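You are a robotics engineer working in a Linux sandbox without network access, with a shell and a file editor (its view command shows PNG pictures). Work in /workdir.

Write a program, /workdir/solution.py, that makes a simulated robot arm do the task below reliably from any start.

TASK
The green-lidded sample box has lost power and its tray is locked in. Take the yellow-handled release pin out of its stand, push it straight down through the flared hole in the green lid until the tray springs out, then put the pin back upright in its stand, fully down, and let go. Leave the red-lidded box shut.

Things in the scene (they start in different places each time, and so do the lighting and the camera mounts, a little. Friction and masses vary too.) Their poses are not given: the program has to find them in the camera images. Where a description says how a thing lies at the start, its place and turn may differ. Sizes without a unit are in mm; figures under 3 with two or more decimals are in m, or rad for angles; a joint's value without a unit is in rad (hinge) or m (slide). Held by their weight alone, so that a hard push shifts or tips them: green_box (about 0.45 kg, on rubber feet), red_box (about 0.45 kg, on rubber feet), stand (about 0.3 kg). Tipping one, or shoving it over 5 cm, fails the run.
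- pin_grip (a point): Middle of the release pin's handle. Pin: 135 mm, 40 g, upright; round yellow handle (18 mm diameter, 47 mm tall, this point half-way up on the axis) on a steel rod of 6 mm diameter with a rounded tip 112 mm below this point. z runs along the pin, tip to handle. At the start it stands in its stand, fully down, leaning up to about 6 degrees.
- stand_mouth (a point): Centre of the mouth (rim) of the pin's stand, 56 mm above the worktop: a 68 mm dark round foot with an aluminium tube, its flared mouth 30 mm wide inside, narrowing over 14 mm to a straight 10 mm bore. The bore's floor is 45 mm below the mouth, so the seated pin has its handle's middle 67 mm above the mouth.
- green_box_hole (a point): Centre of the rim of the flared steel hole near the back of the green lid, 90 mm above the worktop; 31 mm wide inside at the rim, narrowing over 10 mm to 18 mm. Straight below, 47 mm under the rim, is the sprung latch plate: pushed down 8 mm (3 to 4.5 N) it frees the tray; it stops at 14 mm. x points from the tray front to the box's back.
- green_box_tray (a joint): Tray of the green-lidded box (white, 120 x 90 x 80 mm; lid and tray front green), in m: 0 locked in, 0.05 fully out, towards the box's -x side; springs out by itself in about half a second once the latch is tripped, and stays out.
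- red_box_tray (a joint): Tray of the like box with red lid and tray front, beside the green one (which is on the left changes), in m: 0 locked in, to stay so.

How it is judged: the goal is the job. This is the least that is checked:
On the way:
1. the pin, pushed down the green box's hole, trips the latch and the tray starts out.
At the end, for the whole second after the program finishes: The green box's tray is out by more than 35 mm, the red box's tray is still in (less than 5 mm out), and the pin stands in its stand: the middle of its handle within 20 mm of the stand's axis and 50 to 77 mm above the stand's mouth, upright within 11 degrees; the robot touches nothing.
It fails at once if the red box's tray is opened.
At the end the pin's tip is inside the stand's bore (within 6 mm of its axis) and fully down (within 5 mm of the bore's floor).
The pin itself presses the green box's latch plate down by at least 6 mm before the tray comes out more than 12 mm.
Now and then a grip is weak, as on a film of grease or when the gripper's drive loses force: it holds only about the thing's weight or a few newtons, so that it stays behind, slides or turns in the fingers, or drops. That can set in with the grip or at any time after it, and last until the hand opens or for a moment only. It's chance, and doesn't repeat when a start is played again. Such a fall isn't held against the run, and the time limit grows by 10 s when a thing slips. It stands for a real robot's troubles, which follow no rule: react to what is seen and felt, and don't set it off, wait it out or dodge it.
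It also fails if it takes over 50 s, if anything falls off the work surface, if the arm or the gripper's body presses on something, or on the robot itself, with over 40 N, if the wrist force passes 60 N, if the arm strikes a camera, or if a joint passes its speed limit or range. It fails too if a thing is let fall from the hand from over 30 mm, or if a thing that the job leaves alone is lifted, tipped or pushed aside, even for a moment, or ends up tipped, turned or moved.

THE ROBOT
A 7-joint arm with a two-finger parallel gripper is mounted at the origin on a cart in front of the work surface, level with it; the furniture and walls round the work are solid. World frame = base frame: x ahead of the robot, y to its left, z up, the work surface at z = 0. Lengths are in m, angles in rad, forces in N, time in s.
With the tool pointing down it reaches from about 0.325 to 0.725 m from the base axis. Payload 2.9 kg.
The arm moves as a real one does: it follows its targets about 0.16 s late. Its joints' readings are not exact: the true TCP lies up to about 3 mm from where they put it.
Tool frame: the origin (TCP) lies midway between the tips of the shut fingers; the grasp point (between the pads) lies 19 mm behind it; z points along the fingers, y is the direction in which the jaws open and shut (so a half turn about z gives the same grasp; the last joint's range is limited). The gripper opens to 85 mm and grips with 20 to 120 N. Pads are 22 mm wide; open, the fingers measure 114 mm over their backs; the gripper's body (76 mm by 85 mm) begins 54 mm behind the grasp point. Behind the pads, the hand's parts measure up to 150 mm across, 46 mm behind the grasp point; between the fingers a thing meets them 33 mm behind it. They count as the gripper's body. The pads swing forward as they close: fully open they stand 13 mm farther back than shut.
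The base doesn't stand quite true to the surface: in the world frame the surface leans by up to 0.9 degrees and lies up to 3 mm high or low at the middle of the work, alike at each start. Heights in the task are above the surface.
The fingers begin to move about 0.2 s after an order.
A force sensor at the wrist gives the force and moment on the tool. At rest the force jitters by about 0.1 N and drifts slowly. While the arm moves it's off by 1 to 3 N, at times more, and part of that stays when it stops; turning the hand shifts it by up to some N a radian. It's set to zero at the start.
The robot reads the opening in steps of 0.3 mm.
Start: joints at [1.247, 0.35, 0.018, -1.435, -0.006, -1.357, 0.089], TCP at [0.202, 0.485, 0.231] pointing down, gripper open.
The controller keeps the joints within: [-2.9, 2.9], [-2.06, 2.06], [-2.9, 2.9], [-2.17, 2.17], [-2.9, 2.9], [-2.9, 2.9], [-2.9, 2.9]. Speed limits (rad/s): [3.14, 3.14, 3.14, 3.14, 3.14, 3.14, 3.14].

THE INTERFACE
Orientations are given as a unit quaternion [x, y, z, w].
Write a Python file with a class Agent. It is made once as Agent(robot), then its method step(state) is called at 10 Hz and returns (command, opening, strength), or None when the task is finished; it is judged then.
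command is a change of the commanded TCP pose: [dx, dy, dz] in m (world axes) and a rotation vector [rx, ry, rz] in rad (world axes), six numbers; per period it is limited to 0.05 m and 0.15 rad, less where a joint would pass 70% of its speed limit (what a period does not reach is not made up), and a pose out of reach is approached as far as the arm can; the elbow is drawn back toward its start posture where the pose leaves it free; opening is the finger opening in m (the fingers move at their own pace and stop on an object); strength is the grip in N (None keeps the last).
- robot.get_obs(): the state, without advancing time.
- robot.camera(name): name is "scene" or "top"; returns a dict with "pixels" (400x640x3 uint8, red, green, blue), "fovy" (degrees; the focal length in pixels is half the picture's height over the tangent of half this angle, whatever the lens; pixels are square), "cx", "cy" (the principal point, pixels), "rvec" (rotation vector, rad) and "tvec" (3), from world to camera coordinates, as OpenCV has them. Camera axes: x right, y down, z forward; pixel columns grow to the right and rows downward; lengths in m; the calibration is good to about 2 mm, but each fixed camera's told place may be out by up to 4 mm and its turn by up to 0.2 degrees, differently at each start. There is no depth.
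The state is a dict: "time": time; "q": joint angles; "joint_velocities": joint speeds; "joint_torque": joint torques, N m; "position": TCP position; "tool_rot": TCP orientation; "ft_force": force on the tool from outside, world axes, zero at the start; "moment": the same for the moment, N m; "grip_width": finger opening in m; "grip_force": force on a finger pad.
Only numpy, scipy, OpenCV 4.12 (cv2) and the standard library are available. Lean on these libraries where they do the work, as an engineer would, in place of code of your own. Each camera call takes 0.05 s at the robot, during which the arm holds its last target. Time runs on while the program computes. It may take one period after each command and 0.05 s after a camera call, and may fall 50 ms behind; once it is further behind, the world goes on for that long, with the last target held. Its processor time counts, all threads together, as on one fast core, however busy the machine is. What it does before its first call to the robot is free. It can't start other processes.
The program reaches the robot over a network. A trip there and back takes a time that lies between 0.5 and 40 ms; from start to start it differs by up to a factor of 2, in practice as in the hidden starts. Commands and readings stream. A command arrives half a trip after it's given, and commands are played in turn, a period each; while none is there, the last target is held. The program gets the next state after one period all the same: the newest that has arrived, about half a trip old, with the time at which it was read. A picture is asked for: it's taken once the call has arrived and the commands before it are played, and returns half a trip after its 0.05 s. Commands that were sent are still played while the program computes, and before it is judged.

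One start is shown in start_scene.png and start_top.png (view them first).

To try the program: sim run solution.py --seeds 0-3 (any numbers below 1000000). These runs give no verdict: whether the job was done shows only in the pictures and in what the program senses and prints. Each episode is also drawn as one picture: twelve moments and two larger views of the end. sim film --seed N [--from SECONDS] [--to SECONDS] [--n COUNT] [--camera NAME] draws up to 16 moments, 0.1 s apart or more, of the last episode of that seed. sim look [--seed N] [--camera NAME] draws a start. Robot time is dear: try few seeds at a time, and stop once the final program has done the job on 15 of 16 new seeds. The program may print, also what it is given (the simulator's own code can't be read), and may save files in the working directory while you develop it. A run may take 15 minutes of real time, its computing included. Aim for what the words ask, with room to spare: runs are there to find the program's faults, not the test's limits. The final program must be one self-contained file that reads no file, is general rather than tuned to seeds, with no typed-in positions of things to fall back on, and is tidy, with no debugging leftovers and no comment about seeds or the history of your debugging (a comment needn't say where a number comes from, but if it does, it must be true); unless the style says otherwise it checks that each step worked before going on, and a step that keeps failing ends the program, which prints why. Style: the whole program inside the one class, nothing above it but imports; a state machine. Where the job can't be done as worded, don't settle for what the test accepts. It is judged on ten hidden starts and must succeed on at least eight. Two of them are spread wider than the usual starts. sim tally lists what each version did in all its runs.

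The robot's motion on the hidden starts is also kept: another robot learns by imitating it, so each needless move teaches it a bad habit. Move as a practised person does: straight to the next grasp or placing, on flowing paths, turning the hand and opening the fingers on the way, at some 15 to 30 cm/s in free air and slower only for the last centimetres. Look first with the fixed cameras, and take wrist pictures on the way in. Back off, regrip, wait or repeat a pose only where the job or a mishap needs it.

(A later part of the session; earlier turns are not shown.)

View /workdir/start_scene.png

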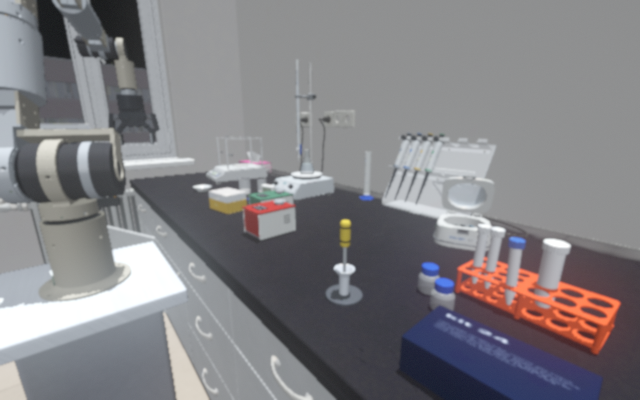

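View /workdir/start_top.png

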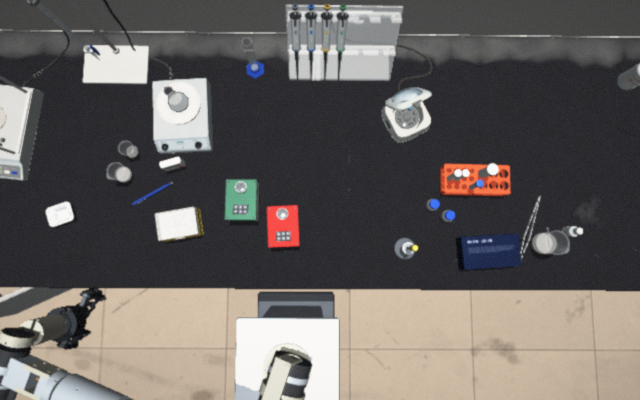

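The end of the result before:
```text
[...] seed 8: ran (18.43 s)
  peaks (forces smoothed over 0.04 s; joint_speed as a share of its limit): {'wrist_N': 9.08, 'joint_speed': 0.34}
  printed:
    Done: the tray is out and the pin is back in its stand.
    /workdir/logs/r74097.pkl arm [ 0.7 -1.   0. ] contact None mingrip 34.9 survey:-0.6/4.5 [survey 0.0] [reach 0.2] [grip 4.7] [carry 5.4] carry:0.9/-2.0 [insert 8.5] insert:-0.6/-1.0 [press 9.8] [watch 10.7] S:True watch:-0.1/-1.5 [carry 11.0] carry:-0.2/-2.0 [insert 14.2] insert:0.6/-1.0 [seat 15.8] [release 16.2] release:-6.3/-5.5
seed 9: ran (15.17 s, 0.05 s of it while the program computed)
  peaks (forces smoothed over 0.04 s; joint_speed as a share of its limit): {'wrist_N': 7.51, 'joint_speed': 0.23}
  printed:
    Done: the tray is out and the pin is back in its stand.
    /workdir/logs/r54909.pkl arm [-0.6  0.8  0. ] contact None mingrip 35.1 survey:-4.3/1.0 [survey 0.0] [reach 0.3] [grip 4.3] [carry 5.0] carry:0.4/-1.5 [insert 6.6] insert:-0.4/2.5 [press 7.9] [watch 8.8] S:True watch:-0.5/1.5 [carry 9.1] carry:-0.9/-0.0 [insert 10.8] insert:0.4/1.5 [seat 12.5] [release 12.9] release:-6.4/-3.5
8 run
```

```bash
cd /workdir; python3 lg.py logs/r29530.pkl 10.5 15 | cut -c1-150; python3 lg.py logs/r80785.pkl 4 16 | awk '$NF<30' | head -40
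```

```bash
cd /workdir; sim film --seed 3 --from 11.5 --to 16 --n 12
```

```text
10.51 carry [ 414.1 -263.5  125.0   51.8   -0.0] [52.9 27.1  3.5] [-1.2  0.3 -0.1] 0 17.5 7.3
10.61 carry [ 408.5 -266.6  125.0   51.8   -0.0] [35.1 16.8  3.6] [-0.5 -1.1 -0.9] 0 17.5 7.3
10.71 insert [ 407.2 -267.3  120.0   51.8   -0.0] [16.4  4.4  8.8] [0.1 0.0 0.0] 0 17.5 7.3
10.81 insert [ 407.2 -267.3  110.0   51.8   -0.0] [ 3.3 -0.3 15.2] [-0.4  0.1  0.3] 0 17.5 7.3
10.99 insert [ 407.2 -267.3   95.0   51.8   -0.0] [ 3.3  2.5 26.9] [0.4 0.0 0.2] 0 17.5 7.3
11.09 insert [ 407.2 -267.3   80.6   51.8   -0.0] [ 3.4  3.0 36.8] [0.1 0.0 0.0] 0 17.5 7.3
11.19 insert [ 407.2 -267.3   69.1   51.8   -0.0] [ 3.2  2.1 39.6] [0.3 0.6 0.4] 0 17.5 7.3
11.29 insert [ 407.2 -267.3   60.3   51.8   -0.0] [ 1.8  0.9 34.9] [-0.5 -0.1 -0.6] 0 17.5 7.3
11.39 insert [ 407.2 -267.3   54.3   51.8   -0.0] [ 0.7 -0.5 28.2] [-0.0 -0.1 -0.4] 0 17.5 7.3
11.49 insert [ 407.2 -267.3   48.3   51.8   -0.0] [-0.4 -1.8 22.9] [-0.5 -0.0 -0.1] 0 17.5 7.3
11.59 insert [ 407.2 -267.3   42.3   51.8   -0.0] [-1.5 -3.0 19.9] [-0.4 -0.3  0.1] 0 17.5 7.3
11.69 insert [ 407.2 -267.3   36.3   51.8   -0.0] [-1.3 -2.6 18.7] [0.1 0.3 0.2] 0 17.5 7.3
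11.79 insert [ 407.2 -267.3   30.3   51.8   -0.0] [-1.2 -2.2 18.0] [-0.6 -0.2  0.2] 0 17.5 7.3
11.89 insert [ 407.2 -267.3   24.3   51.8   -0.0] [-0.7 -1.5 17.7] [0.6 0.1 0.3] 0 17.5 7.3
11.99 insert [ 407.2 -267.3   18.3   51.8   -0.0] [-0.3 -1.0 17.6] [ 0.0 -0.1  0.1] 0 17.5 7.3
12.09 insert [ 407.2 -267.3   13.2   51.8   -0.0] [ 0.0 -0.3 16.6] [0.3 0.1 0.2] 0 17.5 7.3
12.19 insert [ 407.2 -267.3   11.0   51.8   -0.0] [ 0.0 -0.3 12.8] [ 0.0 -0.2  0.6] 0 17.5 7.3
12.29 insert [ 407.2 -267.3    9.9   51.8   -0.0] [-0.0 -0.3  8.3] [-0.0  0.1  0.5] 0 17.5 7.3
12.39 seat [ 407.2 -267.3    8.8   51.8   -0.0] [-0.1 -0.3  5.4] [0.0 0.3 0.5] 0 17.5 7.3
12.49 seat [ 407.2 -267.3    7.7   51.8   -0.0] [-0.1 -0.3  4.1] [0.1 0.1 0.2] 0 17.5 7.3
12.59 seat [ 407.2 -267.3    6.6   51.8   -0.0] [-0.0 -0.3  3.7] [-0.2  0.5  1.0] 0 17.5 7.4
12.69 seat [ 407.2 -267.3    5.5   51.8   -0.0] [ 0.1 -0.3  3.7] [-0.3  0.4  1.5] 0 17.5 7.3
12.79 seat [ 407.2 -267.3    4.4   51.8   -0.0] [ 0.1 -0.2  3.6] [-0.3  0.2  1.7] 0 17.5 7.3
12.89 seat [ 407.2 -267.3    3.3   51.8   -0.0] [ 0.1 -0.2  3.5] [-0.1  0.2  1.3] 0 17.5 7.2
12.99 seat [ 407.2 -267.3    2.2   51.8   -0.0] [ 0.2 -0.1  3.5] [-0.1  0.3  1.3] 0 17.5 7.2
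13.09 seat [ 407.2 -267.3    1.1   51.8   -0.0] [ 0.2 -0.1  3.4] [-0.2  0.3  1.4] 0 17.5 7.1
13.19 seat [ 407.2 -267.3   -0.0   51.8   -0.0] [0.2 0.0 3.4] [-0.1  0.1  1.3] 0 17.5 7.0
13.29 seat [ 407.2 -267.3   -1.1   51.8   -0.0] [0.3 0.1 3.4] [-0.3 -0.1  1.4] 0 17.5 7.0
13.39 seat [ 407.2 -267.3   -2.2   51.8   -0.0] [0.2 0.1 3.4] [0.0 0.0 1.2] 0 17.5 6.9
13.49 seat [ 407.2 -267.3   -3.3   51.8   -0.0] [0.3 0.2 3.4] [0.3 0.2 1.4] 0 17.5 6.8
13.59 seat [ 407.2 -267.3   -4.4   51.8   -0.0] [ 0.1 -0.0  3.4] [ 0.1 -0.0  0.9] 0 17.5 6.6
13.69 seat [ 407.2 -267.3   -5.5   51.8   -0.0] [ 0.0 -0.2  3.4] [-0.0  0.1  1.5] 0 17.5 6.5
13.79 seat [ 407.2 -267.3   -6.6   51.8   -0.0] [-0.0 -0.2  3.4] [-0.1 -0.0  1.9] 0 17.5 6.8
13.89 seat [ 407.0 -267.6   88.0   51.8   -0.0] [-0.1 -0.4 -0.0] [-0.1 -0.0  1.5] 50 17.5 7.1
13.99 release [ 407.0 -267.6   88.0   51.8   -0.0] [-0.1 -0.4 -0.9] [-0.2  0.2  3.1] 50 16.9 34.0
14.09 release [ 407.0 -267.6   89.6   51.8   -0.0] [-0.0 -0.4 -2.5] [-0.3  0.4  3.0] 50 16.9 34.0
14.19 release [ 407.0 -267.6   95.9   51.8   -0.0] [-0.0 -0.4 -8.8] [0.1 0.3 0.7] 50 25.2 0.0
14.29 release [ 407.0 -267.6  108.4   51.8   -0.0] [ -0.3  -0.1 -21.3] [0.6 0.2 0.8] 50 40.1 0.0
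14.39 release [ 407.0 -267.6  125.5   51.8   -0.0] [ -3.0   1.1 -37.5] [-0.1 -0.1 -0.0] 50 49.9 0.0
14.49 release [ 407.0 -267.6  142.7   51.8   -0.0] [ -2.7   1.0 -46.1] [ 0.3  0.5 -0.1] 50 49.9 0.0
14.59 release [ 407.0 -267.6  155.2   51.8   -0.0] [ -1.5   0.3 -44.3] [ 0.1 -0.4  0.8] 50 49.9 0.0
14.69 release [ 407.0 -267.6  161.5   51.8   -0.0] [ -1.1   0.1 -34.8] [-0.2  0.0  0.5] 50 49.9 0.0
14.79 release [ 407.0 -267.6  163.0   51.8   -0.0] [ -0.8  -0.1 -21.7] [ 0.0 -0.1  1.2] 50 49.9 0.0
14.89 release [ 407.0 -267.6  163.0   51.8   -0.0] [-0.5 -0.2 -5.2] [-0.2 -0.1  1.4] 50 49.9 0.0
4.03 reach [ 549.2 -356.9  115.1   37.2    0.3] [ 1.1 -1.4 27.4] [ 1.3 -0.6 -0.7] 54 53.8 0.0
4.20 reach [ 549.2 -356.9  107.6   37.2    0.3] [ 0.8 -1.0 24.4] [-0.2 -0.0  0.4] 54 53.8 0.0
4.30 reach [ 549.2 -356.9  104.0   37.2    0.3] [ 0.7 -0.8 19.0] [ 0.7 -0.2 -0.1] 54 53.8 0.0
4.40 reach [ 549.2 -356.9  104.0   37.2    0.3] [ 0.4 -0.5 10.4] [ 0.1 -0.2 -0.3] 54 53.8 0.0
4.50 grip [ 549.2 -356.9  104.0   37.2    0.3] [ 0.1 -0.4  4.5] [-0.2  0.3  0.1] 0 53.8 0.0
4.60 grip [ 549.2 -356.9  104.0   37.2    0.3] [ 0.1 -0.4  1.7] [ 0.3 -0.2  0.4] 0 53.8 0.0
4.70 grip [ 549.2 -356.9  104.0   37.2    0.3] [-0.1 -0.4 -0.2] [ 0.2 -0.5  0.4] 0 53.8 0.0
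4.80 grip [ 549.2 -356.9  104.0   37.2    0.3] [-0.4 -0.2 -1.9] [ 0.5 -0.2 -0.1] 0 43.1 0.0
4.90 grip [ 549.2 -356.9  104.0   37.2    0.3] [-0.6 -0.1 -3.2] [ 0.4 -0.4 -0.0] 0 27.9 0.0
5.30 carry [ 549.4 -356.8   27.9   37.2    0.3] [ -0.0  -0.4 -14.4] [ 0.0 -0.1 -0.9] 0 17.5 11.5
5.40 carry [ 549.4 -356.8   42.2   37.2    0.3] [  0.2  -0.6 -26.2] [ 0.1 -0.0 -0.6] 0 17.5 11.0
5.50 carry [ 549.4 -356.8   59.9   37.2    0.3] [ -2.4   0.9 -39.0] [ 0.1 -1.1 -1.7] 0 17.5 10.8
5.60 carry [ 549.4 -355.2   78.5   37.2    0.3] [ -1.9  -0.9 -45.8] [ 0.0  0.4 -0.7] 0 17.5 10.8
5.70 carry [ 549.5 -348.4   96.1   37.2    0.3] [ -0.8  -8.0 -36.4] [ 0.7 -0.4 -0.5] 0 17.5 10.8
5.87 carry [ 549.7 -333.5  110.4   37.2    0.3] [ -0.8 -22.2 -37.6] [-0.0 -1.7 -0.6] 0 17.5 10.8
5.97 carry [ 550.0 -310.6  119.7   37.2    0.3] [ -1.9 -41.5 -34.3] [-0.3 -0.4 -0.8] 0 17.5 10.8
6.07 carry [ 550.4 -282.4  124.0   37.2    0.3] [ -2.4 -61.3 -23.6] [-1.2 -1.1 -0.3] 0 17.5 10.8
6.17 carry [ 550.8 -252.6  125.0   37.2    0.3] [  1.2 -74.4 -10.0] [ 0.1 -1.1  0.8] 0 17.5 10.9
6.27 carry [ 551.2 -222.8  125.0   37.2    0.3] [  1.2 -78.9  -2.4] [ 0.4 -2.2 -0.2] 0 17.5 10.9
6.37 carry [ 551.6 -193.0  125.0   37.2    0.2] [  0.3 -80.0   1.6] [-0.0  0.9 -0.3] 0 17.5 10.9
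6.47 carry [ 552.0 -163.3  125.0   37.2    0.2] [  0.6 -80.4   3.2] [0.7 0.4 0.0] 0 17.5 10.9
6.57 carry [ 552.4 -133.5  125.0   37.2    0.2] [  0.7 -80.5   3.8] [ 1.2 -0.3 -0.9] 0 17.5 10.9
6.67 carry [ 552.8 -103.7  125.0   37.2    0.2] [  0.7 -80.4   3.9] [-0.5 -1.0 -1.3] 0 17.5 10.9
6.77 carry [553.2 -73.9 125.0  37.2   0.2] [  0.7 -80.4   4.0] [ 1.4  0.2 -0.7] 0 17.5 10.9
6.87 carry [553.6 -44.2 125.0  37.2   0.1] [  0.7 -80.4   4.1] [ 0.7 -0.2  0.4] 0 17.5 10.9
6.97 carry [554.1 -14.4 125.0  37.2   0.1] [  0.7 -80.5   4.1] [ 0.4 -0.6 -0.4] 0 17.5 10.9
7.07 carry [554.5  15.4 125.0  37.2   0.1] [  0.7 -80.5   4.1] [-0.0 -0.0 -0.5] 0 17.5 10.9
7.17 carry [554.9  45.2 125.0  37.2   0.1] [  0.7 -80.5   4.1] [ 0.9 -0.3 -0.1] 0 17.5 10.9
7.27 carry [555.3  74.9 125.0  37.2   0.1] [  0.6 -80.5   4.1] [ 0.2 -1.2  0.8] 0 17.5 10.9
7.37 carry [555.7 103.1 125.0  37.2   0.0] [  0.4 -79.0   4.0] [-0.2 -0.1 -0.3] 0 17.5 10.9
7.47 carry [556.0 126.1 125.0  37.2   0.0] [ -1.0 -72.4   3.8] [ 0.5 -0.7 -0.8] 0 17.5 10.9
7.57 carry [556.2 141.0 125.0  37.2   0.0] [ -1.5 -57.7   5.4] [ 0.8 -0.3  0.4] 0 17.5 10.8
7.67 carry [556.3 147.8 125.0  37.2   0.0] [ -2.4 -34.6   5.8] [ 0.5  2.2 -0.3] 0 17.5 10.8
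7.77 insert [556.3 149.4 120.0  37.2   0.0] [ -2.4 -17.6  10.8] [-1.1  0.3 -0.3] 0 17.5 10.9
7.87 insert [556.3 149.4 110.0  37.2   0.0] [-2.5 -2.8 17.1] [-0.8  0.2  0.2] 0 17.5 10.9
8.03 insert [556.3 149.4  99.5  37.2   0.0] [-1.3 -0.8 24.0] [ 0.0 -0.4  0.0] 0 17.5 10.8
8.13 insert [556.3 149.4  91.8  37.2   0.0] [ 2.4  1.5 26.8] [ 0.7 -0.3  0.9] 0 17.5 10.9
8.23 insert [556.3 149.4  85.8  37.2   0.0] [ 1.7  1.4 22.6] [ 0.1 -0.0 -0.3] 0 17.5 10.8
8.33 insert [556.3 149.4  79.8  37.2   0.0] [ 1.1 -0.1 19.2] [ 0.3 -0.2 -0.4] 0 17.5 10.8
8.43 insert [556.3 149.4  73.8  37.2   0.0] [ 1.0 -0.9 17.7] [ 0.7 -0.5 -0.6] 0 17.5 10.8
```

```text
picture: /workdir/pics/part_0_3.png
```

View /workdir/pics/part_0_3.png

```bash
cd /workdir; cat > weak.py <<'E'
import pickle,sys,glob
for f in sys.argv[1:]:
    L=pickle.load(open(f,'rb'))[0];on=False;o=[]
    for l in L:
        w=l['op']==0 and l['tag']!='grip' and l['grip_force']<28
        if w!=on:o.append('%s@%.1f %s %.1f'%('weak' if w else 'end',l['time'],l['tag'],l['grip_force']))
        on=w
    if o:print(f,o)
E
python3 weak.py logs/r*.pkl
```

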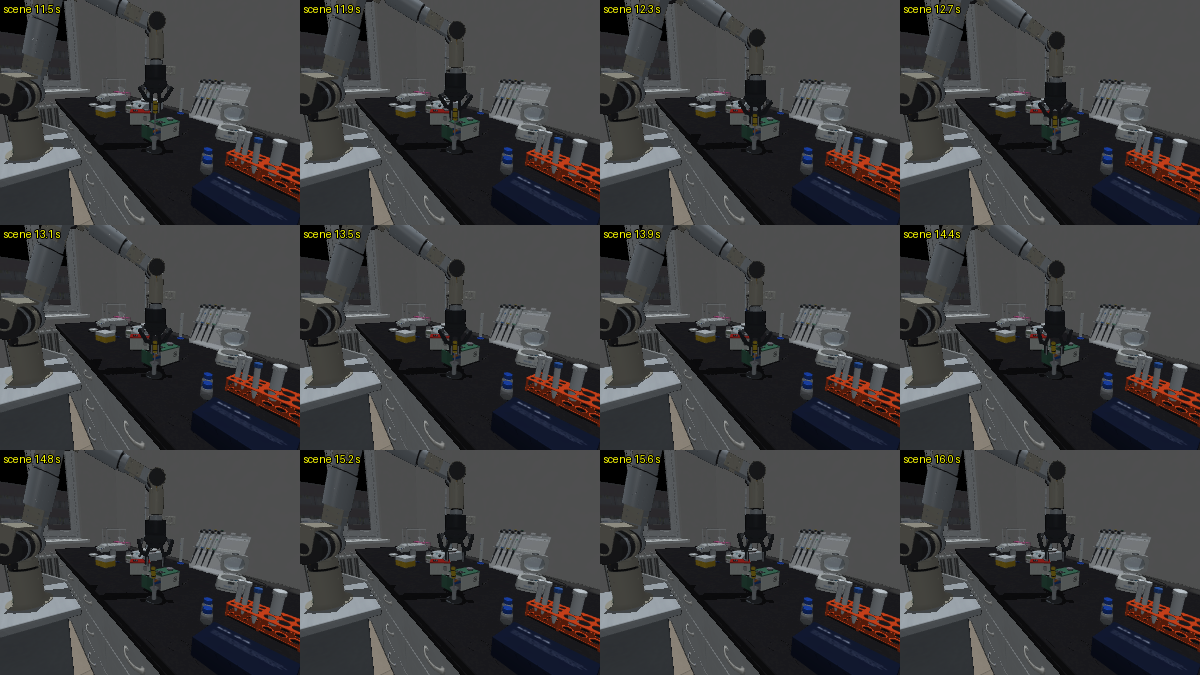

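```text
logs/r29530.pkl ['weak@9.7 carry 18.1', 'end@13.9 seat 7.1']
logs/r80785.pkl ['weak@5.3 carry 11.5', 'end@9.5 press 36.9']
```

```bash
cd /workdir; python3 - <<'E'
s=open('solution.py').read()
def rep(a,b):
    global s
    assert s.count(a)==1,(s.count(a),a); s=s.replace(a,b)
def between(a,b,new):
    global s
    i=s.index(a);j=s.index(b,i);s=s[:i]+new+s[j:]
rep("SLIDE_LIMIT = 0.007","SLIDE_LIMIT = 0.008")
rep('''        self.width = state["grip_width"]
''','''        self.width = state["grip_width"]
        self.weak = self.holding and state["grip_force"] < 0.6 * self.STRENGTH
''')
between('    def carry(self):','    def insert(self):','''    def carry(self):
        """Lifts the pin and takes it over the target; a failing grip turns back while it can."""
        if not self.lift_checked and self.pose[2] > self.lift_start[2] + 0.025:
            self.lift_checked = True
            self.check_slide(self.look("scene"))
        if ((self.weak or self.slid) and self.source is not None
                and np.linalg.norm((self.aim - self.lift_start)[:2]) < 0.03):
            self.halt()
            self.socket, self.goal, self.turned_back = self.source, self.lift_start, True
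            self.begin_insert()
        elif len(self.plan) <= 2:
            self.begin_insert()

''')
between('        elif self.slid and not (self.pressed','        else:\n            self.contact_z','''        elif self.turned_back or (socket is self.green and (self.weak or self.slid)):
            self.begin_set_down()
''')
rep('''        if push[2] > self.STOP_FORCE + 4.0:
            self.halt()''','''        if push[2] > self.STOP_FORCE + 4.0 or self.weak:
            self.halt()''')
rep('''        if self.check_slide(scene):
            self.regrip()
''','''        self.check_slide(scene)
        if self.slid or self.weak:
            self.begin_set_down()
''')
rep("self.pose[2] < floor - 0.015:","self.pose[2] < floor - 0.004:")
rep("self.sink(floor - 0.02, self.TOUCH_SPEED / 2)","self.sink(floor - 0.009, self.TOUCH_SPEED / 2)")
rep("self.stroke([0, 0, 0.075, 0, 0], self.LIFT_SPEED)","self.stroke([0, 0, self.HOVER_Z - 0.01 - self.aim[2], 0, 0], self.LIFT_SPEED)")
rep("abs(seen[2]) > 0.008:","abs(seen[2]) > 0.01:")
between('    def regrip(self):','    def let_go(self','''    def begin_set_down(self):
        if self.may_retry("the grip is failing; taking the pin anew"):
            self.rest_z = self.socket.floor[2]
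            self.enter(self.set_down)

''')
rep('''    def stand_back(self):''','''    def set_down(self):
        """Rests the pin on the plate or the floor, unloaded, so that no spring can throw it."""
        if self.push()[2] > self.TOUCH_FORCE:
            self.rest_z = max(self.rest_z, self.pose[2] + 0.002)
        self.steer(self.goal)
        gap = self.rest_z - self.aim[2] - self.plan[:, 2].sum()
        if gap > 0.0005:
            self.stroke([0, 0, gap, 0, 0])
        else:
            self.sink(self.rest_z, self.ENTRY_SPEED)
        if abs(self.pose[2] - self.rest_z) < 0.003 and len(self.plan) == 0 and self.push()[2] < self.TOUCH_FORCE:
            yaw, pitch = self.aim[3:]
            lean = pitch - self.hold_pitch
            axis = np.sin(lean) * self.heading(yaw) + np.cos(lean) * self.Z
            self.pin_tip = np.r_[self.aim[:2], self.socket.floor[2]]
            self.let_go(self.AJAR)
            self.stroke(self.grasp_pose(self.pin_tip, axis, yaw, pitch) - self.aim, delay=1)
            self.enter(self.loosen)

    def loosen(self):
        """Slides the eased jaws back to the handle's middle."""
        if self.width > self.HELD_WIDTH[1] + 0.003 and len(self.plan) == 0:
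            self.enter(self.grip)

    def stand_back(self):''')
rep('''        self.source_xy, self.source_z = self.pose[:2].copy(), self.pose[2]
        self.socket = socket
''','''        self.socket, self.lift_start, self.turned_back = socket, self.aim.copy(), False
''')
rep('''        self.lift_checked = False
        if self.source is socket:
''','''        self.lift_checked = False
        if self.source is socket:
            self.goal[:2] = self.aim[:2]
''')
rep('''        """Tells whether the handle has slid in the fingers, and if so allows for it."""
        if not self.held_upright():
            return False
''','''        """Looks whether the handle has slid in the fingers, and if so allows for it."""
        if not self.held_upright():
            return
''')
between("        if seen is None or abs(seen[2]) < self.SLIDE_LIMIT:","    def is_hidden",'''        if seen is not None and abs(seen[2]) > self.SLIDE_LIMIT:
            print(f"{self.time:.1f} s: the pin has slid {1000 * seen[2]:+.0f} mm in the fingers")
            self.set_lever(self.lever - seen[2] * self.Z)
            self.slid = True

''')
rep("(insert or watch -> reach); a lost one is looked for (stand_back -> search -> reach).","(set_down -> loosen -> grip); a lost one is looked for (stand_back -> search -> reach).")
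rep("A pin that has slid in the fingers is set down in the hole or the stand and gripped anew","When the grip weakens or slides, the pin is rested in the hole or the stand and taken anew")
open('solution.py','w').write(s)
E
cat > mk.sh <<'E'
#!/bin/bash
# mk.sh STATE VISIT TICK DURATION OPENING : test build that overrides the finger order for a while
cat solution.py devtail.py > dev.py
[ -n "$1" ] && cat >> dev.py <<EE
Dev = Agent
class Agent(Dev):
    left=None;visits=0
    def step(s,st):
        r=super().step(st)
        if r is None: return r
        if s.state.__name__=='$1' and s.ticks==1: s.visits+=1
        if s.left is None and s.state.__name__=='$1' and s.visits==$2 and s.ticks>=$3: s.left=$4;print('INJECT',st['time'])
        if s.left and s.holding: s.left-=1;return r[0],$5,r[2]
        if s.left: s.left=0
        return r
EE
true
E
chmod +x mk.sh; ./mk.sh carry 1 12 3 0.021; sim run dev.py --seeds 2,4
```

```text
seed 2: ran (26.01 s, 0.14 s of it while the program computed)
  peaks (forces smoothed over 0.04 s; joint_speed as a share of its limit): {'wrist_N': 7.1, 'joint_speed': 0.28}
  printed:
    INJECT 6.4167
    7.0 s: the pin left the fingers
    Done: the tray is out and the pin is back in its stand.
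    /workdir/logs/r80785.pkl arm [-0.3  0.4  0. ] contact None mingrip 0.0 survey:-4.3/-4.0 [survey 0.0] [reach 0.3] [grip 4.5] [carry 5.2] carry:0.5/2.5 [stand_back 7.1] S:False T:False [search 8.9] S:False T:False [reach 9.5] [grip 13.2] [carry 13.8] [insert 16.7] [press 18.1] [watch 18.9] S:True [carry 19.2] [insert 21.9] [seat 23.4] [release 23.7] release:5.4/1.5
seed 4: ran (29.64 s, 0.09 s of it while the program computed)
  peaks (forces smoothed over 0.04 s; joint_speed as a share of its limit): {'wrist_N': 7.11, 'joint_speed': 0.26}
  printed:
    INJECT 6.1083
    6.7 s: the pin left the fingers
    Done: the tray is out and the pin is back in its stand.
    /workdir/logs/r06552.pkl arm [ 3.8 -3.6  0. ] contact None mingrip 0.0 survey:1.9/2.5 [survey 0.0] [reach 0.2] [grip 4.2] [carry 4.9] carry:0.1/-2.0 [stand_back 6.8] S:False T:False [search 8.6] S:False T:False [reach 9.2] [grip 12.5] [carry 13.1] [insert 16.0] [press 17.5] [watch 20.9] S:False T:False S:False T:False S:False T:False [press 21.9] [watch 22.2] S:True [carry 22.5] [insert 25.2] [seat 26.9] [release 27.4] release:-9.1/1.0
seed 2 drawn, picture: /workdir/pics/film_43_2.png
seed 4 drawn, picture: /workdir/pics/film_43_4.png
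2 run
```

View /workdir/pics/film_43_4.png

```bash
cd /workdir; python3 lg.py logs/r06552.pkl 11.5 28 | cut -c1-150
```

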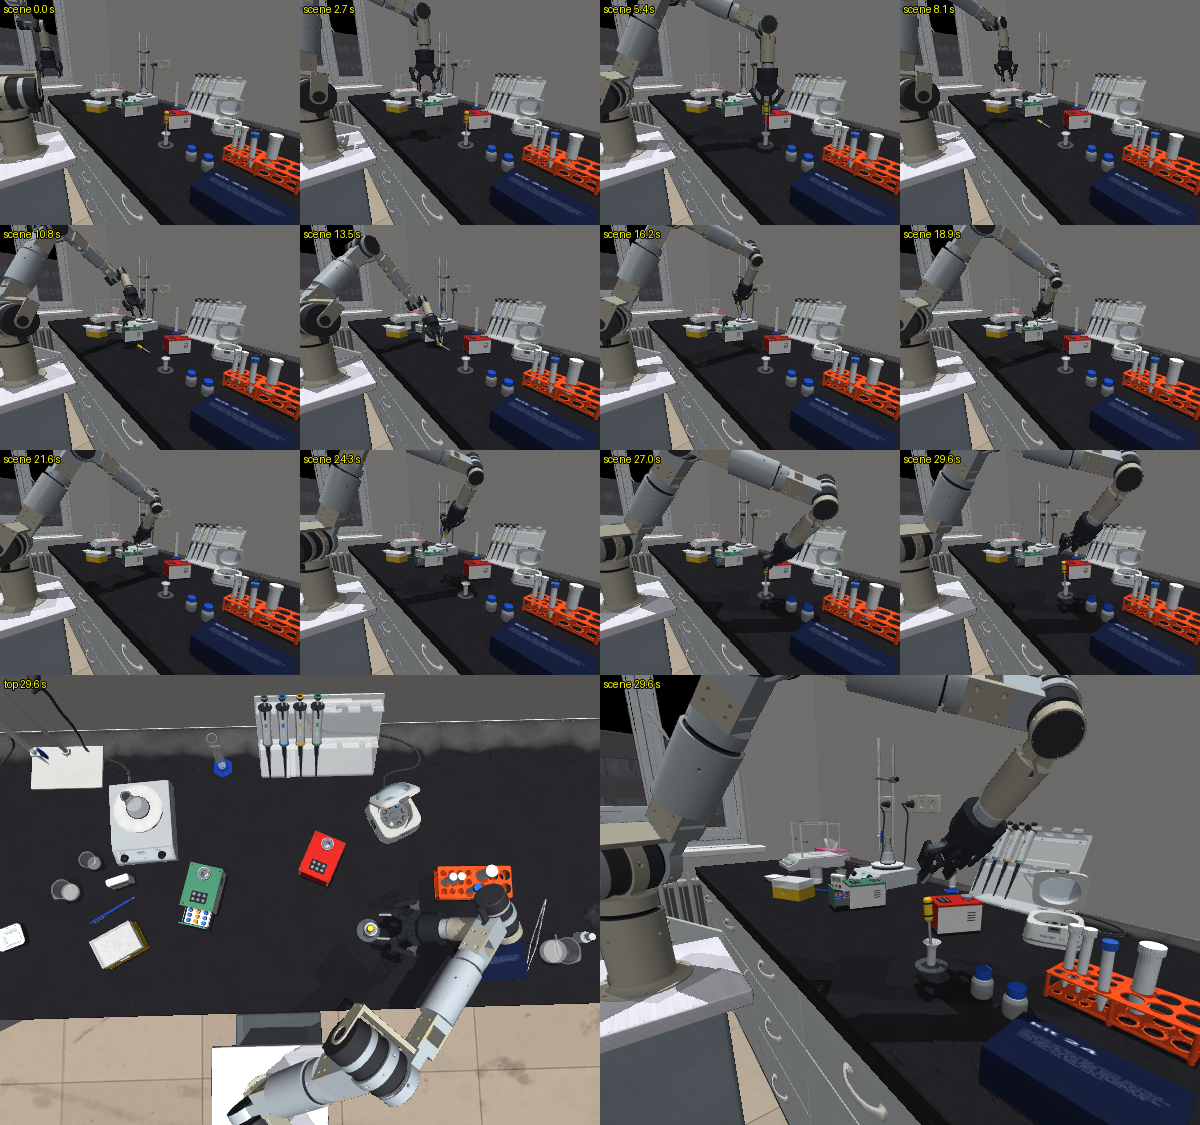

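```text
11.52 reach [534.4   7.5  80.0  83.0  40.0] [ 0.8  1.3 28.7] [ 0.9 -0.0 -0.2] 38 38.0 0.0
11.62 reach [534.4   7.5  70.0  83.0  40.0] [ 0.5  0.4 28.4] [ 0.0  0.2 -0.1] 38 38.0 0.0
11.72 reach [534.4   7.5  60.0  83.0  40.0] [ 0.3 -0.1 28.2] [ 0.8  0.5 -0.0] 38 38.0 0.0
11.82 reach [534.4   7.5  50.0  83.0  40.0] [ 0.2 -0.3 28.1] [ 0.6 -0.2  0.1] 38 38.0 0.0
11.92 reach [534.4   7.5  40.0  83.0  40.0] [ 0.2 -0.3 28.0] [ 0.1 -0.0  0.6] 38 38.0 0.0
12.02 reach [534.4   7.5  30.0  83.0  40.0] [ 0.1 -0.4 28.0] [ 0.4 -0.4  0.6] 38 38.0 0.0
12.12 reach [534.4   7.5  20.0  83.0  40.0] [ 0.1 -0.4 28.0] [ 0.6 -0.0 -0.1] 38 38.0 0.0
12.22 reach [534.4   7.5  12.0  83.0  40.0] [ 0.1 -0.4 26.0] [ 0.2  0.1 -0.0] 38 38.0 0.0
12.32 reach [534.4   7.5   7.1  83.0  40.0] [ 0.0 -0.3 21.0] [0.1 0.3 0.6] 38 38.0 0.0
12.42 reach [534.4   7.5   7.1  83.0  40.0] [-0.1 -0.4 12.0] [ 0.2 -0.1 -0.2] 38 38.0 0.0
12.52 grip [534.4   7.5   7.1  83.0  40.0] [-0.2 -0.4  5.2] [ 0.6 -0.1 -0.3] 0 38.0 0.0
12.62 grip [534.4   7.5   7.1  83.0  40.0] [-0.2 -0.4  2.0] [0.4 0.3 0.1] 0 38.0 0.0
12.72 grip [534.4   7.5   7.1  83.0  40.0] [-0.4 -0.6  0.8] [0.2 0.1 0.3] 0 38.0 0.0
12.82 grip [534.4   7.5   7.1  83.0  40.0] [-0.6 -0.7  0.4] [0.5 0.0 0.3] 0 28.5 0.0
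12.92 grip [534.4   7.5   7.1  83.0  40.0] [-0.8 -0.8  0.3] [ 0.5 -0.1  0.4] 0 16.0 34.1
13.02 grip [ 521.1 -100.7    3.5   83.0   40.0] [-1.4 -0.9 -0.5] [0.6 0.7 2.5] 0 16.0 34.2
13.12 carry [ 521.1 -100.7    7.5   83.0   40.0] [-1.6 -1.1 -4.4] [0.9 0.5 2.9] 0 16.0 34.3
13.22 carry [ 521.1 -100.7   16.2   83.0   40.0] [ -2.0  -1.1 -13.2] [ 0.5 -0.1  0.7] 0 16.0 34.1
13.32 carry [ 521.1 -100.7   29.7   83.0   40.0] [ -1.7  -0.6 -26.5] [0.2 0.3 0.1] 0 16.0 34.1
13.42 carry [ 521.1 -100.7   46.3   83.0   40.0] [ -2.4  -0.7 -39.5] [-0.0  0.5 -1.3] 0 16.0 34.1
13.52 carry [ 521.1 -100.7   63.8   83.0   40.0] [ -1.6  -0.8 -45.6] [ 0.6 -0.1 -0.5] 0 16.0 34.1
13.62 carry [ 521.1 -100.7   81.3   83.0   40.0] [ -0.3  -0.4 -33.9] [-0.1  0.8 -1.1] 0 16.0 34.1
13.80 carry [ 521.1 -100.7   97.8   83.0   40.0] [ -0.1  -0.3 -38.9] [ 0.5 -0.3 -0.8] 0 16.0 34.1
13.90 carry [521.4 -99.9 111.3  83.0  39.7] [ -1.0  -1.1 -40.7] [ 0.5  0.4 -1.0] 0 16.0 34.1
14.00 carry [522.8 -96.4 120.1  83.0  38.6] [ -2.0  -4.6 -34.2] [0.3 0.5 0.0] 0 16.0 34.1
14.10 carry [525.8 -88.8 124.1  83.0  36.0] [ -4.7 -11.7 -23.7] [ 0.9  0.6 -0.7] 0 16.0 34.1
14.20 carry [530.4 -76.9 125.0  83.0  32.1] [ -8.5 -21.0 -12.9] [ 0.2  0.1 -0.3] 0 16.0 34.1
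14.30 carry [536.1 -62.4 125.0  83.0  27.2] [-12.6 -31.4  -5.2] [-0.3 -0.3 -1.0] 0 16.0 34.1
14.40 carry [542.1 -47.1 125.0  83.0  22.1] [-15.4 -37.6  -2.1] [ 1.1 -0.8 -0.5] 0 16.0 34.1
14.50 carry [548.1 -31.8 125.0  83.0  17.0] [-17.0 -41.4  -0.9] [ 0.2 -0.9  0.8] 0 16.0 34.1
14.60 carry [554.0 -16.4 125.0  83.0  11.9] [-18.0 -43.3  -0.4] [ 0.0 -0.6 -0.2] 0 16.0 34.1
14.70 carry [560.0  -1.1 125.0  83.0   6.8] [-19.1 -44.3  -0.1] [-0.5  0.2 -0.9] 0 16.0 34.1
14.80 carry [566.0  14.2 125.0  83.0   1.6] [-20.1 -44.8   0.0] [ 0.2 -0.9  0.3] 0 16.0 34.1
14.90 carry [572.0  29.5 125.0  83.0  -3.5] [-20.3 -44.9  -0.2] [ 1.0  0.2 -1.3] 0 16.0 34.1
15.00 carry [578.0  44.9 125.0  83.0  -8.6] [-20.4 -44.9  -0.3] [ 0.3 -0.4 -0.3] 0 16.0 34.1
15.10 carry [584.0  60.2 125.0  83.0 -13.7] [-20.4 -44.9  -0.5] [ 0.3  0.3 -0.8] 0 16.0 34.1
15.20 carry [590.0  75.5 125.0  83.0 -18.8] [-20.5 -44.8  -0.6] [ 0.8 -0.4 -0.6] 0 16.0 34.1
15.30 carry [596.0  90.8 125.0  83.0 -23.9] [-22.0 -44.9  -0.7] [-0.3  0.2 -0.2] 0 16.0 34.1
15.40 carry [602.0 106.2 125.0  83.0 -29.0] [-21.9 -44.7  -0.9] [ 0.7 -0.9 -0.4] 0 16.0 34.1
15.50 carry [607.9 121.5 125.0  83.0 -34.1] [-22.0 -44.5  -1.0] [ 0.2  0.0 -0.8] 0 16.0 34.1
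15.60 carry [613.6 136.0 125.0  83.0 -39.0] [-21.2 -44.6   0.9] [ 0.4  0.9 -0.4] 0 16.0 34.1
15.70 carry [618.2 147.8 125.0  83.0 -42.9] [-17.9 -44.1   4.0] [-0.3 -0.5 -0.0] 0 16.0 34.1
15.80 carry [621.2 155.5 125.0  83.0 -45.5] [-12.5 -40.3   5.6] [ 0.2  0.4 -0.1] 0 16.0 34.2
15.90 carry [622.6 159.0 125.0  83.0 -46.7] [ -7.5 -34.9   5.6] [ 0.3 -0.4 -0.5] 0 16.0 34.2
16.00 insert [622.9 159.8 120.0  83.0 -46.9] [ -3.0 -27.6  10.4] [ 0.0 -0.4 -0.4] 0 16.0 34.2
16.10 insert [622.9 159.8 111.3  83.0 -46.9] [  2.1 -15.0  16.8] [ 0.0 -0.3  0.0] 0 16.0 34.2
16.27 insert [622.9 159.8 105.7  83.0 -46.9] [ 1.4 -8.4 18.4] [ 0.0  0.1 -0.1] 0 16.0 34.2
16.38 insert [622.9 159.8  96.2  83.0 -46.9] [ 0.7 -4.4 21.9] [-0.1  0.3 -0.2] 0 16.0 34.2
16.48 insert [622.9 159.8  89.7  83.0 -46.9] [ 0.1 -2.4 21.4] [-0.2  0.2  0.6] 0 16.0 34.2
16.57 insert [622.9 159.8  83.7  83.0 -46.9] [-0.2 -1.3 19.6] [ 0.6 -0.6 -0.5] 0 16.0 34.2
16.68 insert [622.9 159.8  77.7  83.0 -46.9] [-0.4 -0.8 17.9] [ 0.4 -0.5 -0.1] 0 16.0 34.2
16.77 insert [622.9 159.8  71.7  83.0 -46.9] [-0.5 -0.6 17.2] [ 0.1  0.1 -0.0] 0 16.0 34.2
16.88 insert [622.9 159.8  65.7  83.0 -46.9] [-0.4 -0.5 17.0] [-0.1  0.4 -0.1] 0 16.0 34.2
16.98 insert [622.9 159.8  59.7  83.0 -46.9] [-0.4 -0.3 17.0] [0.1 0.0 0.3] 0 16.0 34.2
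17.07 insert [622.9 159.8  53.7  83.0 -46.9] [-0.5  0.2 17.0] [0.5 0.7 0.2] 0 16.0 34.2
17.18 insert [622.9 159.8  47.7  83.0 -46.9] [-0.6  0.6 17.0] [-0.0  0.3 -0.0] 0 16.0 34.2
17.27 insert [622.9 159.8  44.1  83.0 -46.9] [-0.8  0.9 14.6] [ 0.2 -0.1 -0.0] 0 16.0 34.2
17.38 insert [622.9 159.8  41.9  83.0 -46.9] [-0.8  0.8 10.8] [0.4 0.4 0.2] 0 16.0 34.2
17.48 press [622.9 159.8  39.7  83.0 -46.9] [-0.8  0.3  8.2] [ 0.7  0.1 -0.3] 0 16.0 34.2
17.57 press [622.9 159.8  37.5  83.0 -46.9] [-0.6  0.0  7.1] [0.6 0.6 0.1] 0 16.0 34.2
17.68 press [622.9 159.8  35.3  83.0 -46.9] [-0.4 -0.0  6.8] [0.7 0.3 0.1] 0 16.0 34.2
17.77 press [622.9 159.8  33.1  83.0 -46.9] [-0.4  0.0  6.7] [ 0.8  0.2 -0.0] 0 16.0 34.2
17.88 press [622.9 159.8  30.9  83.0 -46.9] [-0.3  0.2  6.8] [-0.1 -0.0  0.7] 0 16.0 34.3
17.98 press [622.9 159.8  28.7  83.0 -46.9] [-0.1  1.1  8.3] [0.2 0.2 6.6] 0 16.0 34.5
18.07 press [622.9 159.8  26.5  83.0 -46.9] [ 0.3  3.7 10.1] [ 0.1 -0.3  7.5] 0 16.0 34.6
18.18 press [622.9 159.8  26.0  83.0 -46.9] [0.3 3.8 8.6] [ 0.4 -0.4  7.6] 0 16.0 34.6
18.27 press [622.9 159.8  26.0  83.0 -46.9] [0.3 3.8 6.6] [ 0.1 -0.1  7.2] 0 16.0 34.6
18.38 press [622.9 159.8  26.0  83.0 -46.9] [0.3 3.6 5.2] [ 0.3 -0.3  6.9] 0 16.0 34.6
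18.48 press [622.9 159.8  26.0  83.0 -46.9] [0.3 3.4 4.6] [0.1 0.1 6.9] 0 16.0 34.6
18.57 press [622.9 159.8  26.0  83.0 -46.9] [0.3 3.2 4.6] [ 0.0 -0.2  7.0] 0 16.0 34.6
18.68 press [622.9 159.8  26.0  83.0 -46.9] [0.3 3.1 4.6] [ 0.0 -0.1  6.9] 0 16.0 34.6
18.77 press [622.9 159.8  26.0  83.0 -46.9] [0.3 3.1 4.6] [ 0.1 -0.2  7.1] 0 16.0 34.6
18.88 press [622.9 159.8  26.0  83.0 -46.9] [0.3 3.1 4.6] [ 0.0 -0.1  7.3] 0 16.0 34.6
18.98 press [622.9 159.8  26.0  83.0 -46.9] [0.3 3.0 4.5] [-0.1 -0.1  6.9] 0 16.0 34.6
19.07 press [622.9 159.8  26.0  83.0 -46.9] [0.2 3.1 4.5] [ 0.0 -0.0  7.1] 0 16.0 34.6
19.18 press [622.9 159.8  26.0  83.0 -46.9] [0.3 3.0 4.4] [ 0.1 -0.1  6.8] 0 16.0 34.6
19.27 press [622.9 159.8  26.0  83.0 -46.9] [0.2 3.0 4.4] [ 0.1 -0.0  6.9] 0 16.0 34.6
19.38 press [622.9 159.8  26.0  83.0 -46.9] [0.2 3.1 4.4] [ 0.2 -0.1  7.0] 0 16.0 34.6
19.48 press [622.9 159.8  26.0  83.0 -46.9] [0.3 3.0 4.3] [ 0.2 -0.1  6.7] 0 16.0 34.6
19.57 press [622.9 159.8  26.0  83.0 -46.9] [0.2 3.0 4.3] [0.1 0.0 6.9] 0 16.0 34.6
19.68 press [622.9 159.8  26.0  83.0 -46.9] [0.2 3.0 4.3] [ 0.2 -0.0  6.9] 0 16.0 34.6
19.77 press [622.9 159.8  26.0  83.0 -46.9] [0.2 2.9 4.2] [ 0.1 -0.1  6.7] 0 16.0 34.6
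19.88 press [622.9 159.8  26.0  83.0 -46.9] [0.2 3.0 4.2] [0.2 0.0 6.7] 0 16.0 34.6
19.98 press [622.9 159.8  26.0  83.0 -46.9] [0.2 3.0 4.2] [ 0.1 -0.0  6.9] 0 16.0 34.6
20.07 press [622.9 159.8  26.0  83.0 -46.9] [0.2 2.9 4.1] [ 0.2 -0.0  6.6] 0 16.0 34.6
20.18 press [622.9 159.8  26.0  83.0 -46.9] [0.2 2.9 4.1] [ 0.3 -0.0  6.6] 0 16.0 34.6
20.27 press [622.9 159.8  26.0  83.0 -46.9] [0.2 2.9 4.1] [0.2 0.0 6.8] 0 16.0 34.6
20.38 press [622.9 159.8  26.0  83.0 -46.9] [0.2 2.9 4.1] [ 0.3 -0.1  6.3] 0 16.0 34.6
20.48 press [622.9 159.8  26.0  83.0 -46.9] [0.1 2.9 4.0] [0.3 0.1 6.5] 0 16.0 34.6
20.57 press [622.9 159.8  26.0  83.0 -46.9] [0.1 2.9 4.0] [0.3 0.1 6.7] 0 16.0 34.6
20.68 press [622.9 159.8  26.0  83.0 -46.9] [0.1 2.9 4.0] [0.2 0.1 6.6] 0 16.0 34.6
20.77 press [622.9 159.8  26.0  83.0 -46.9] [0.1 2.9 4.0] [0.3 0.1 6.3] 0 16.0 34.6
20.88 watch [622.9 159.8  26.0  83.0 -46.9] [0.1 2.8 3.9] [0.3 0.0 6.5] 0 16.0 34.5
20.98 watch [622.9 159.8  26.0  83.0 -46.9] [0.1 2.8 3.9] [ 0.2 -0.1  6.4] 0 16.0 34.6
21.23 watch [622.9 159.8  26.0  83.0 -46.9] [0.1 2.8 3.9] [ 0.3 -0.0  6.6] 0 16.0 34.6
21.32 watch [622.9 159.8  26.0  83.0 -46.9] [0.1 2.7 3.8] [ 0.3 -0.1  6.4] 0 16.0 34.6
21.57 watch [622.9 159.8  26.0  83.0 -46.9] [0.1 2.8 3.8] [ 0.2 -0.0  6.3] 0 16.0 34.6
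21.68 watch [622.9 159.8  26.0  83.0 -46.9] [-0.1 -0.0  1.7] [0.2 0.2 6.3] 0 16.0 34.5
21.93 press [622.9 159.8  23.8  83.0 -46.9] [-0.1 -0.5  3.6] [-0.5  0.6  4.3] 0 16.0 34.4
22.02 press [622.9 159.8  22.0  83.0 -46.9] [-0.3 -0.5  5.1] [-0.1  1.0  4.5] 0 16.0 34.4
22.12 press [622.9 159.8  22.0  83.0 -46.9] [-0.4 -0.2  3.8] [0.1 0.5 4.4] 0 16.0 34.4
22.23 watch [622.9 159.8  22.0  83.0 -46.9] [-0.5  0.3  2.0] [0.7 0.7 4.4] 0 16.0 34.4
22.32 watch [622.9 159.8  22.9  83.0 -46.9] [-0.5  1.0 -0.0] [0.4 0.6 4.7] 0 16.0 34.4
22.50 carry [622.9 159.8  26.8  83.0 -46.9] [-0.5  1.2 -4.0] [0.3 0.6 5.8] 0 16.0 34.5
22.60 carry [622.9 159.8  35.4  83.0 -46.9] [ -0.5   1.2 -12.5] [0.3 0.5 5.5] 0 16.0 34.5
22.70 carry [622.9 159.8  48.7  83.0 -46.9] [ -0.5   1.1 -25.8] [0.5 0.5 6.1] 0 16.0 34.5
22.80 carry [622.9 159.8  64.9  83.0 -46.9] [ -2.7   1.0 -40.9] [0.8 0.5 3.6] 0 16.0 34.6
22.90 carry [622.9 159.8  82.1  83.0 -46.9] [ -3.5   0.1 -47.9] [1.3 0.2 2.0] 0 16.0 34.3
23.00 carry [622.9 159.8  98.3  83.0 -46.9] [ -2.0  -0.6 -36.2] [ 0.1  0.8 -0.7] 0 16.0 34.1
23.18 carry [622.4 158.3 111.6  83.0 -46.9] [ -0.4   1.7 -36.1] [ 0.6  0.5 -0.2] 0 16.0 34.2
23.27 carry [620.1 151.9 120.2  83.0 -46.9] [  1.3   8.9 -33.0] [ 0.6  0.6 -0.2] 0 16.0 34.2
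23.38 carry [615.0 137.9 124.1  83.0 -46.9] [  6.4  23.0 -23.2] [ 0.5 -0.0 -0.1] 0 16.0 34.2
23.48 carry [607.1 116.3 125.0  83.0 -46.9] [ 12.7  42.1 -12.6] [0.3 0.6 0.3] 0 16.0 34.2
23.57 carry [597.5  89.9 125.0  83.0 -46.9] [19.2 58.9 -5.2] [ 0.3  1.0 -0.6] 0 16.0 34.2
23.68 carry [587.3  61.9 125.0  83.0 -46.9] [26.3 68.5 -0.3] [0.5 0.7 1.0] 0 16.0 34.2
23.77 carry [577.2  33.9 125.0  83.0 -46.9] [29.7 71.9  1.3] [1.0 0.0 0.1] 0 16.0 34.2
23.88 carry [567.0   5.9 125.0  83.0 -46.9] [30.8 73.7  1.7] [0.5 0.2 0.5] 0 16.0 34.2
23.98 carry [556.8 -22.1 125.0  83.0 -46.9] [31.3 74.2  1.8] [ 0.1 -0.5 -0.6] 0 16.0 34.2
24.07 carry [546.7 -50.1 125.0  83.0 -46.9] [31.7 75.3  2.4] [1.3 0.6 0.5] 0 16.0 34.2
24.18 carry [536.5 -78.0 125.0  83.0 -46.9] [30.5 76.5  2.8] [ 1.3  1.2 -0.1] 0 16.0 34.2
24.27 carry [ 526.3 -106.0  125.0   83.0  -46.9] [29.2 76.6  3.9] [-0.3 -0.1  0.3] 0 16.0 34.2
24.38 carry [ 516.2 -134.0  125.0   83.0  -46.9] [29.3 76.6  4.5] [ 0.5 -0.1  0.0] 0 16.0 34.2
24.48 carry [ 506.0 -162.0  125.0   83.0  -46.9] [29.3 76.6  4.6] [ 1.0  0.4 -0.7] 0 16.0 34.2
24.57 carry [ 495.8 -190.0  125.0   83.0  -46.9] [29.3 76.6  4.7] [-0.2  1.3 -0.9] 0 16.0 34.2
24.68 carry [ 485.7 -218.0  125.0   83.0  -46.9] [29.3 76.5  4.7] [ 0.4  1.2 -0.9] 0 16.0 34.2
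24.77 carry [ 476.1 -244.4  125.0   83.0  -46.9] [28.7 74.7  4.8] [1.0 0.5 0.5] 0 16.0 34.2
24.88 carry [ 468.2 -266.0  125.0   83.0  -46.9] [26.0 67.6  4.8] [-0.2 -0.2  0.2] 0 16.0 34.2
24.98 carry [ 463.1 -280.0  125.0   83.0  -46.9] [20.1 52.8  4.5] [-0.0 -1.2  0.0] 0 16.0 34.2
25.07 carry [ 460.8 -286.4  125.0   83.0  -46.9] [11.2 31.6  4.1] [-0.4 -2.2 -0.5] 0 16.0 34.2
25.18 insert [ 460.3 -287.9  120.0   83.0  -46.9] [ 4.9 15.3  9.2] [ 0.3  0.0 -0.2] 0 16.0 34.2
25.27 insert [ 460.3 -287.9  110.0   83.0  -46.9] [-0.9  0.1 16.2] [-0.3  0.0  0.1] 0 16.0 34.2
25.45 insert [ 460.3 -287.9   95.0   83.0  -46.9] [-1.2 -0.8 27.8] [ 0.1  0.4 -0.1] 0 16.0 34.2
25.55 insert [ 460.3 -287.9   80.6   83.0  -46.9] [-0.0 -1.7 37.5] [ 0.7 -0.6  0.7] 0 16.0 34.2
25.65 insert [ 460.3 -287.9   69.1   83.0  -46.9] [ 0.6 -1.8 37.8] [ 0.0 -0.0 -0.5] 0 16.0 34.2
25.75 insert [ 460.3 -287.9   60.3   83.0  -46.9] [ 0.4 -1.0 32.4] [-0.6  0.1 -0.2] 0 16.0 34.2
25.85 insert [ 460.3 -287.9   54.3   83.0  -46.9] [ 0.0 -0.5 25.2] [ 0.0 -0.4 -0.3] 0 16.0 34.2
25.95 insert [ 460.3 -287.9   48.3   83.0  -46.9] [-0.2 -0.4 20.4] [0.0 0.0 0.2] 0 16.0 34.2
26.05 insert [ 460.3 -287.9   42.3   83.0  -46.9] [-0.3 -0.4 18.2] [0.1 0.5 0.3] 0 16.0 34.2
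26.15 insert [ 460.3 -287.9   36.3   83.0  -46.9] [-0.3 -0.4 17.5] [0.1 0.9 0.6] 0 16.0 34.2
26.25 insert [ 460.3 -287.9   30.3   83.0  -46.9] [-0.4 -0.4 17.2] [-0.2  0.5  0.2] 0 16.0 34.2
26.35 insert [ 460.3 -287.9   24.3   83.0  -46.9] [-0.2 -0.2 17.2] [-0.4  1.4  0.6] 0 16.0 34.2
26.45 insert [ 460.3 -287.9   18.3   83.0  -46.9] [ 0.0  0.1 17.1] [-0.2  1.2  0.6] 0 16.0 34.2
26.55 insert [ 460.3 -287.9   13.2   83.0  -46.9] [-0.3 -0.2 16.1] [-0.1  0.7  0.5] 0 16.0 34.2
26.65 insert [ 460.3 -287.9   11.0   83.0  -46.9] [-0.5 -0.4 12.2] [0.1 0.8 0.1] 0 16.0 34.2
26.75 insert [ 460.3 -287.9    9.9   83.0  -46.9] [-0.6 -0.4  7.9] [0.3 1.0 0.1] 0 16.0 34.2
26.85 seat [ 460.3 -287.9    8.8   83.0  -46.9] [-0.6 -0.3  5.1] [-0.0  1.2  0.1] 0 16.0 34.2
26.95 seat [ 460.3 -287.9    7.7   83.0  -46.9] [-0.5 -0.4  4.0] [-0.1  1.0  0.4] 0 16.0 34.2
27.05 seat [ 460.3 -287.9    6.6   83.0  -46.9] [-0.5 -0.4  3.6] [-0.2  1.1  0.6] 0 16.0 34.2
27.15 seat [ 460.3 -287.9    5.5   83.0  -46.9] [-0.5 -0.4  3.4] [-0.1  1.3  0.6] 0 16.0 34.2
27.25 seat [ 460.4 -286.6  117.6   83.0  -46.9] [ 0.1 -0.1  0.0] [0.0 1.1 4.6] 50 16.0 34.4
27.35 release [ 460.4 -286.6  117.6   83.0  -46.9] [ 0.9  0.4 -0.2] [0.4 1.1 5.9] 50 16.0 34.4
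27.45 release [ 460.4 -286.6  119.0   83.0  -46.9] [ 0.8  0.3 -1.6] [-0.2  0.9  6.1] 50 16.0 34.5
27.55 release [ 460.4 -286.6  124.6   83.0  -46.9] [-0.7 -1.0 -8.7] [1.5 2.3 1.5] 50 25.5 0.0
27.65 release [ 460.4 -286.6  135.9   83.0  -46.9] [ -0.8  -1.3 -19.7] [-0.3  0.2  0.7] 50 40.4 0.0
27.75 release [ 460.4 -286.6  151.3   83.0  -46.9] [ -1.2  -0.3 -34.1] [-0.3  0.3  0.3] 50 49.9 0.0
27.85 release [ 460.4 -286.6  166.8   83.0  -46.9] [ -2.8   0.8 -43.0] [0.0 0.2 0.4] 50 49.9 0.0
27.95 release [ 460.4 -286.6  178.0   83.0  -46.9] [ -1.7   0.3 -40.3] [-0.1  0.4  0.8] 50 49.9 0.0
```

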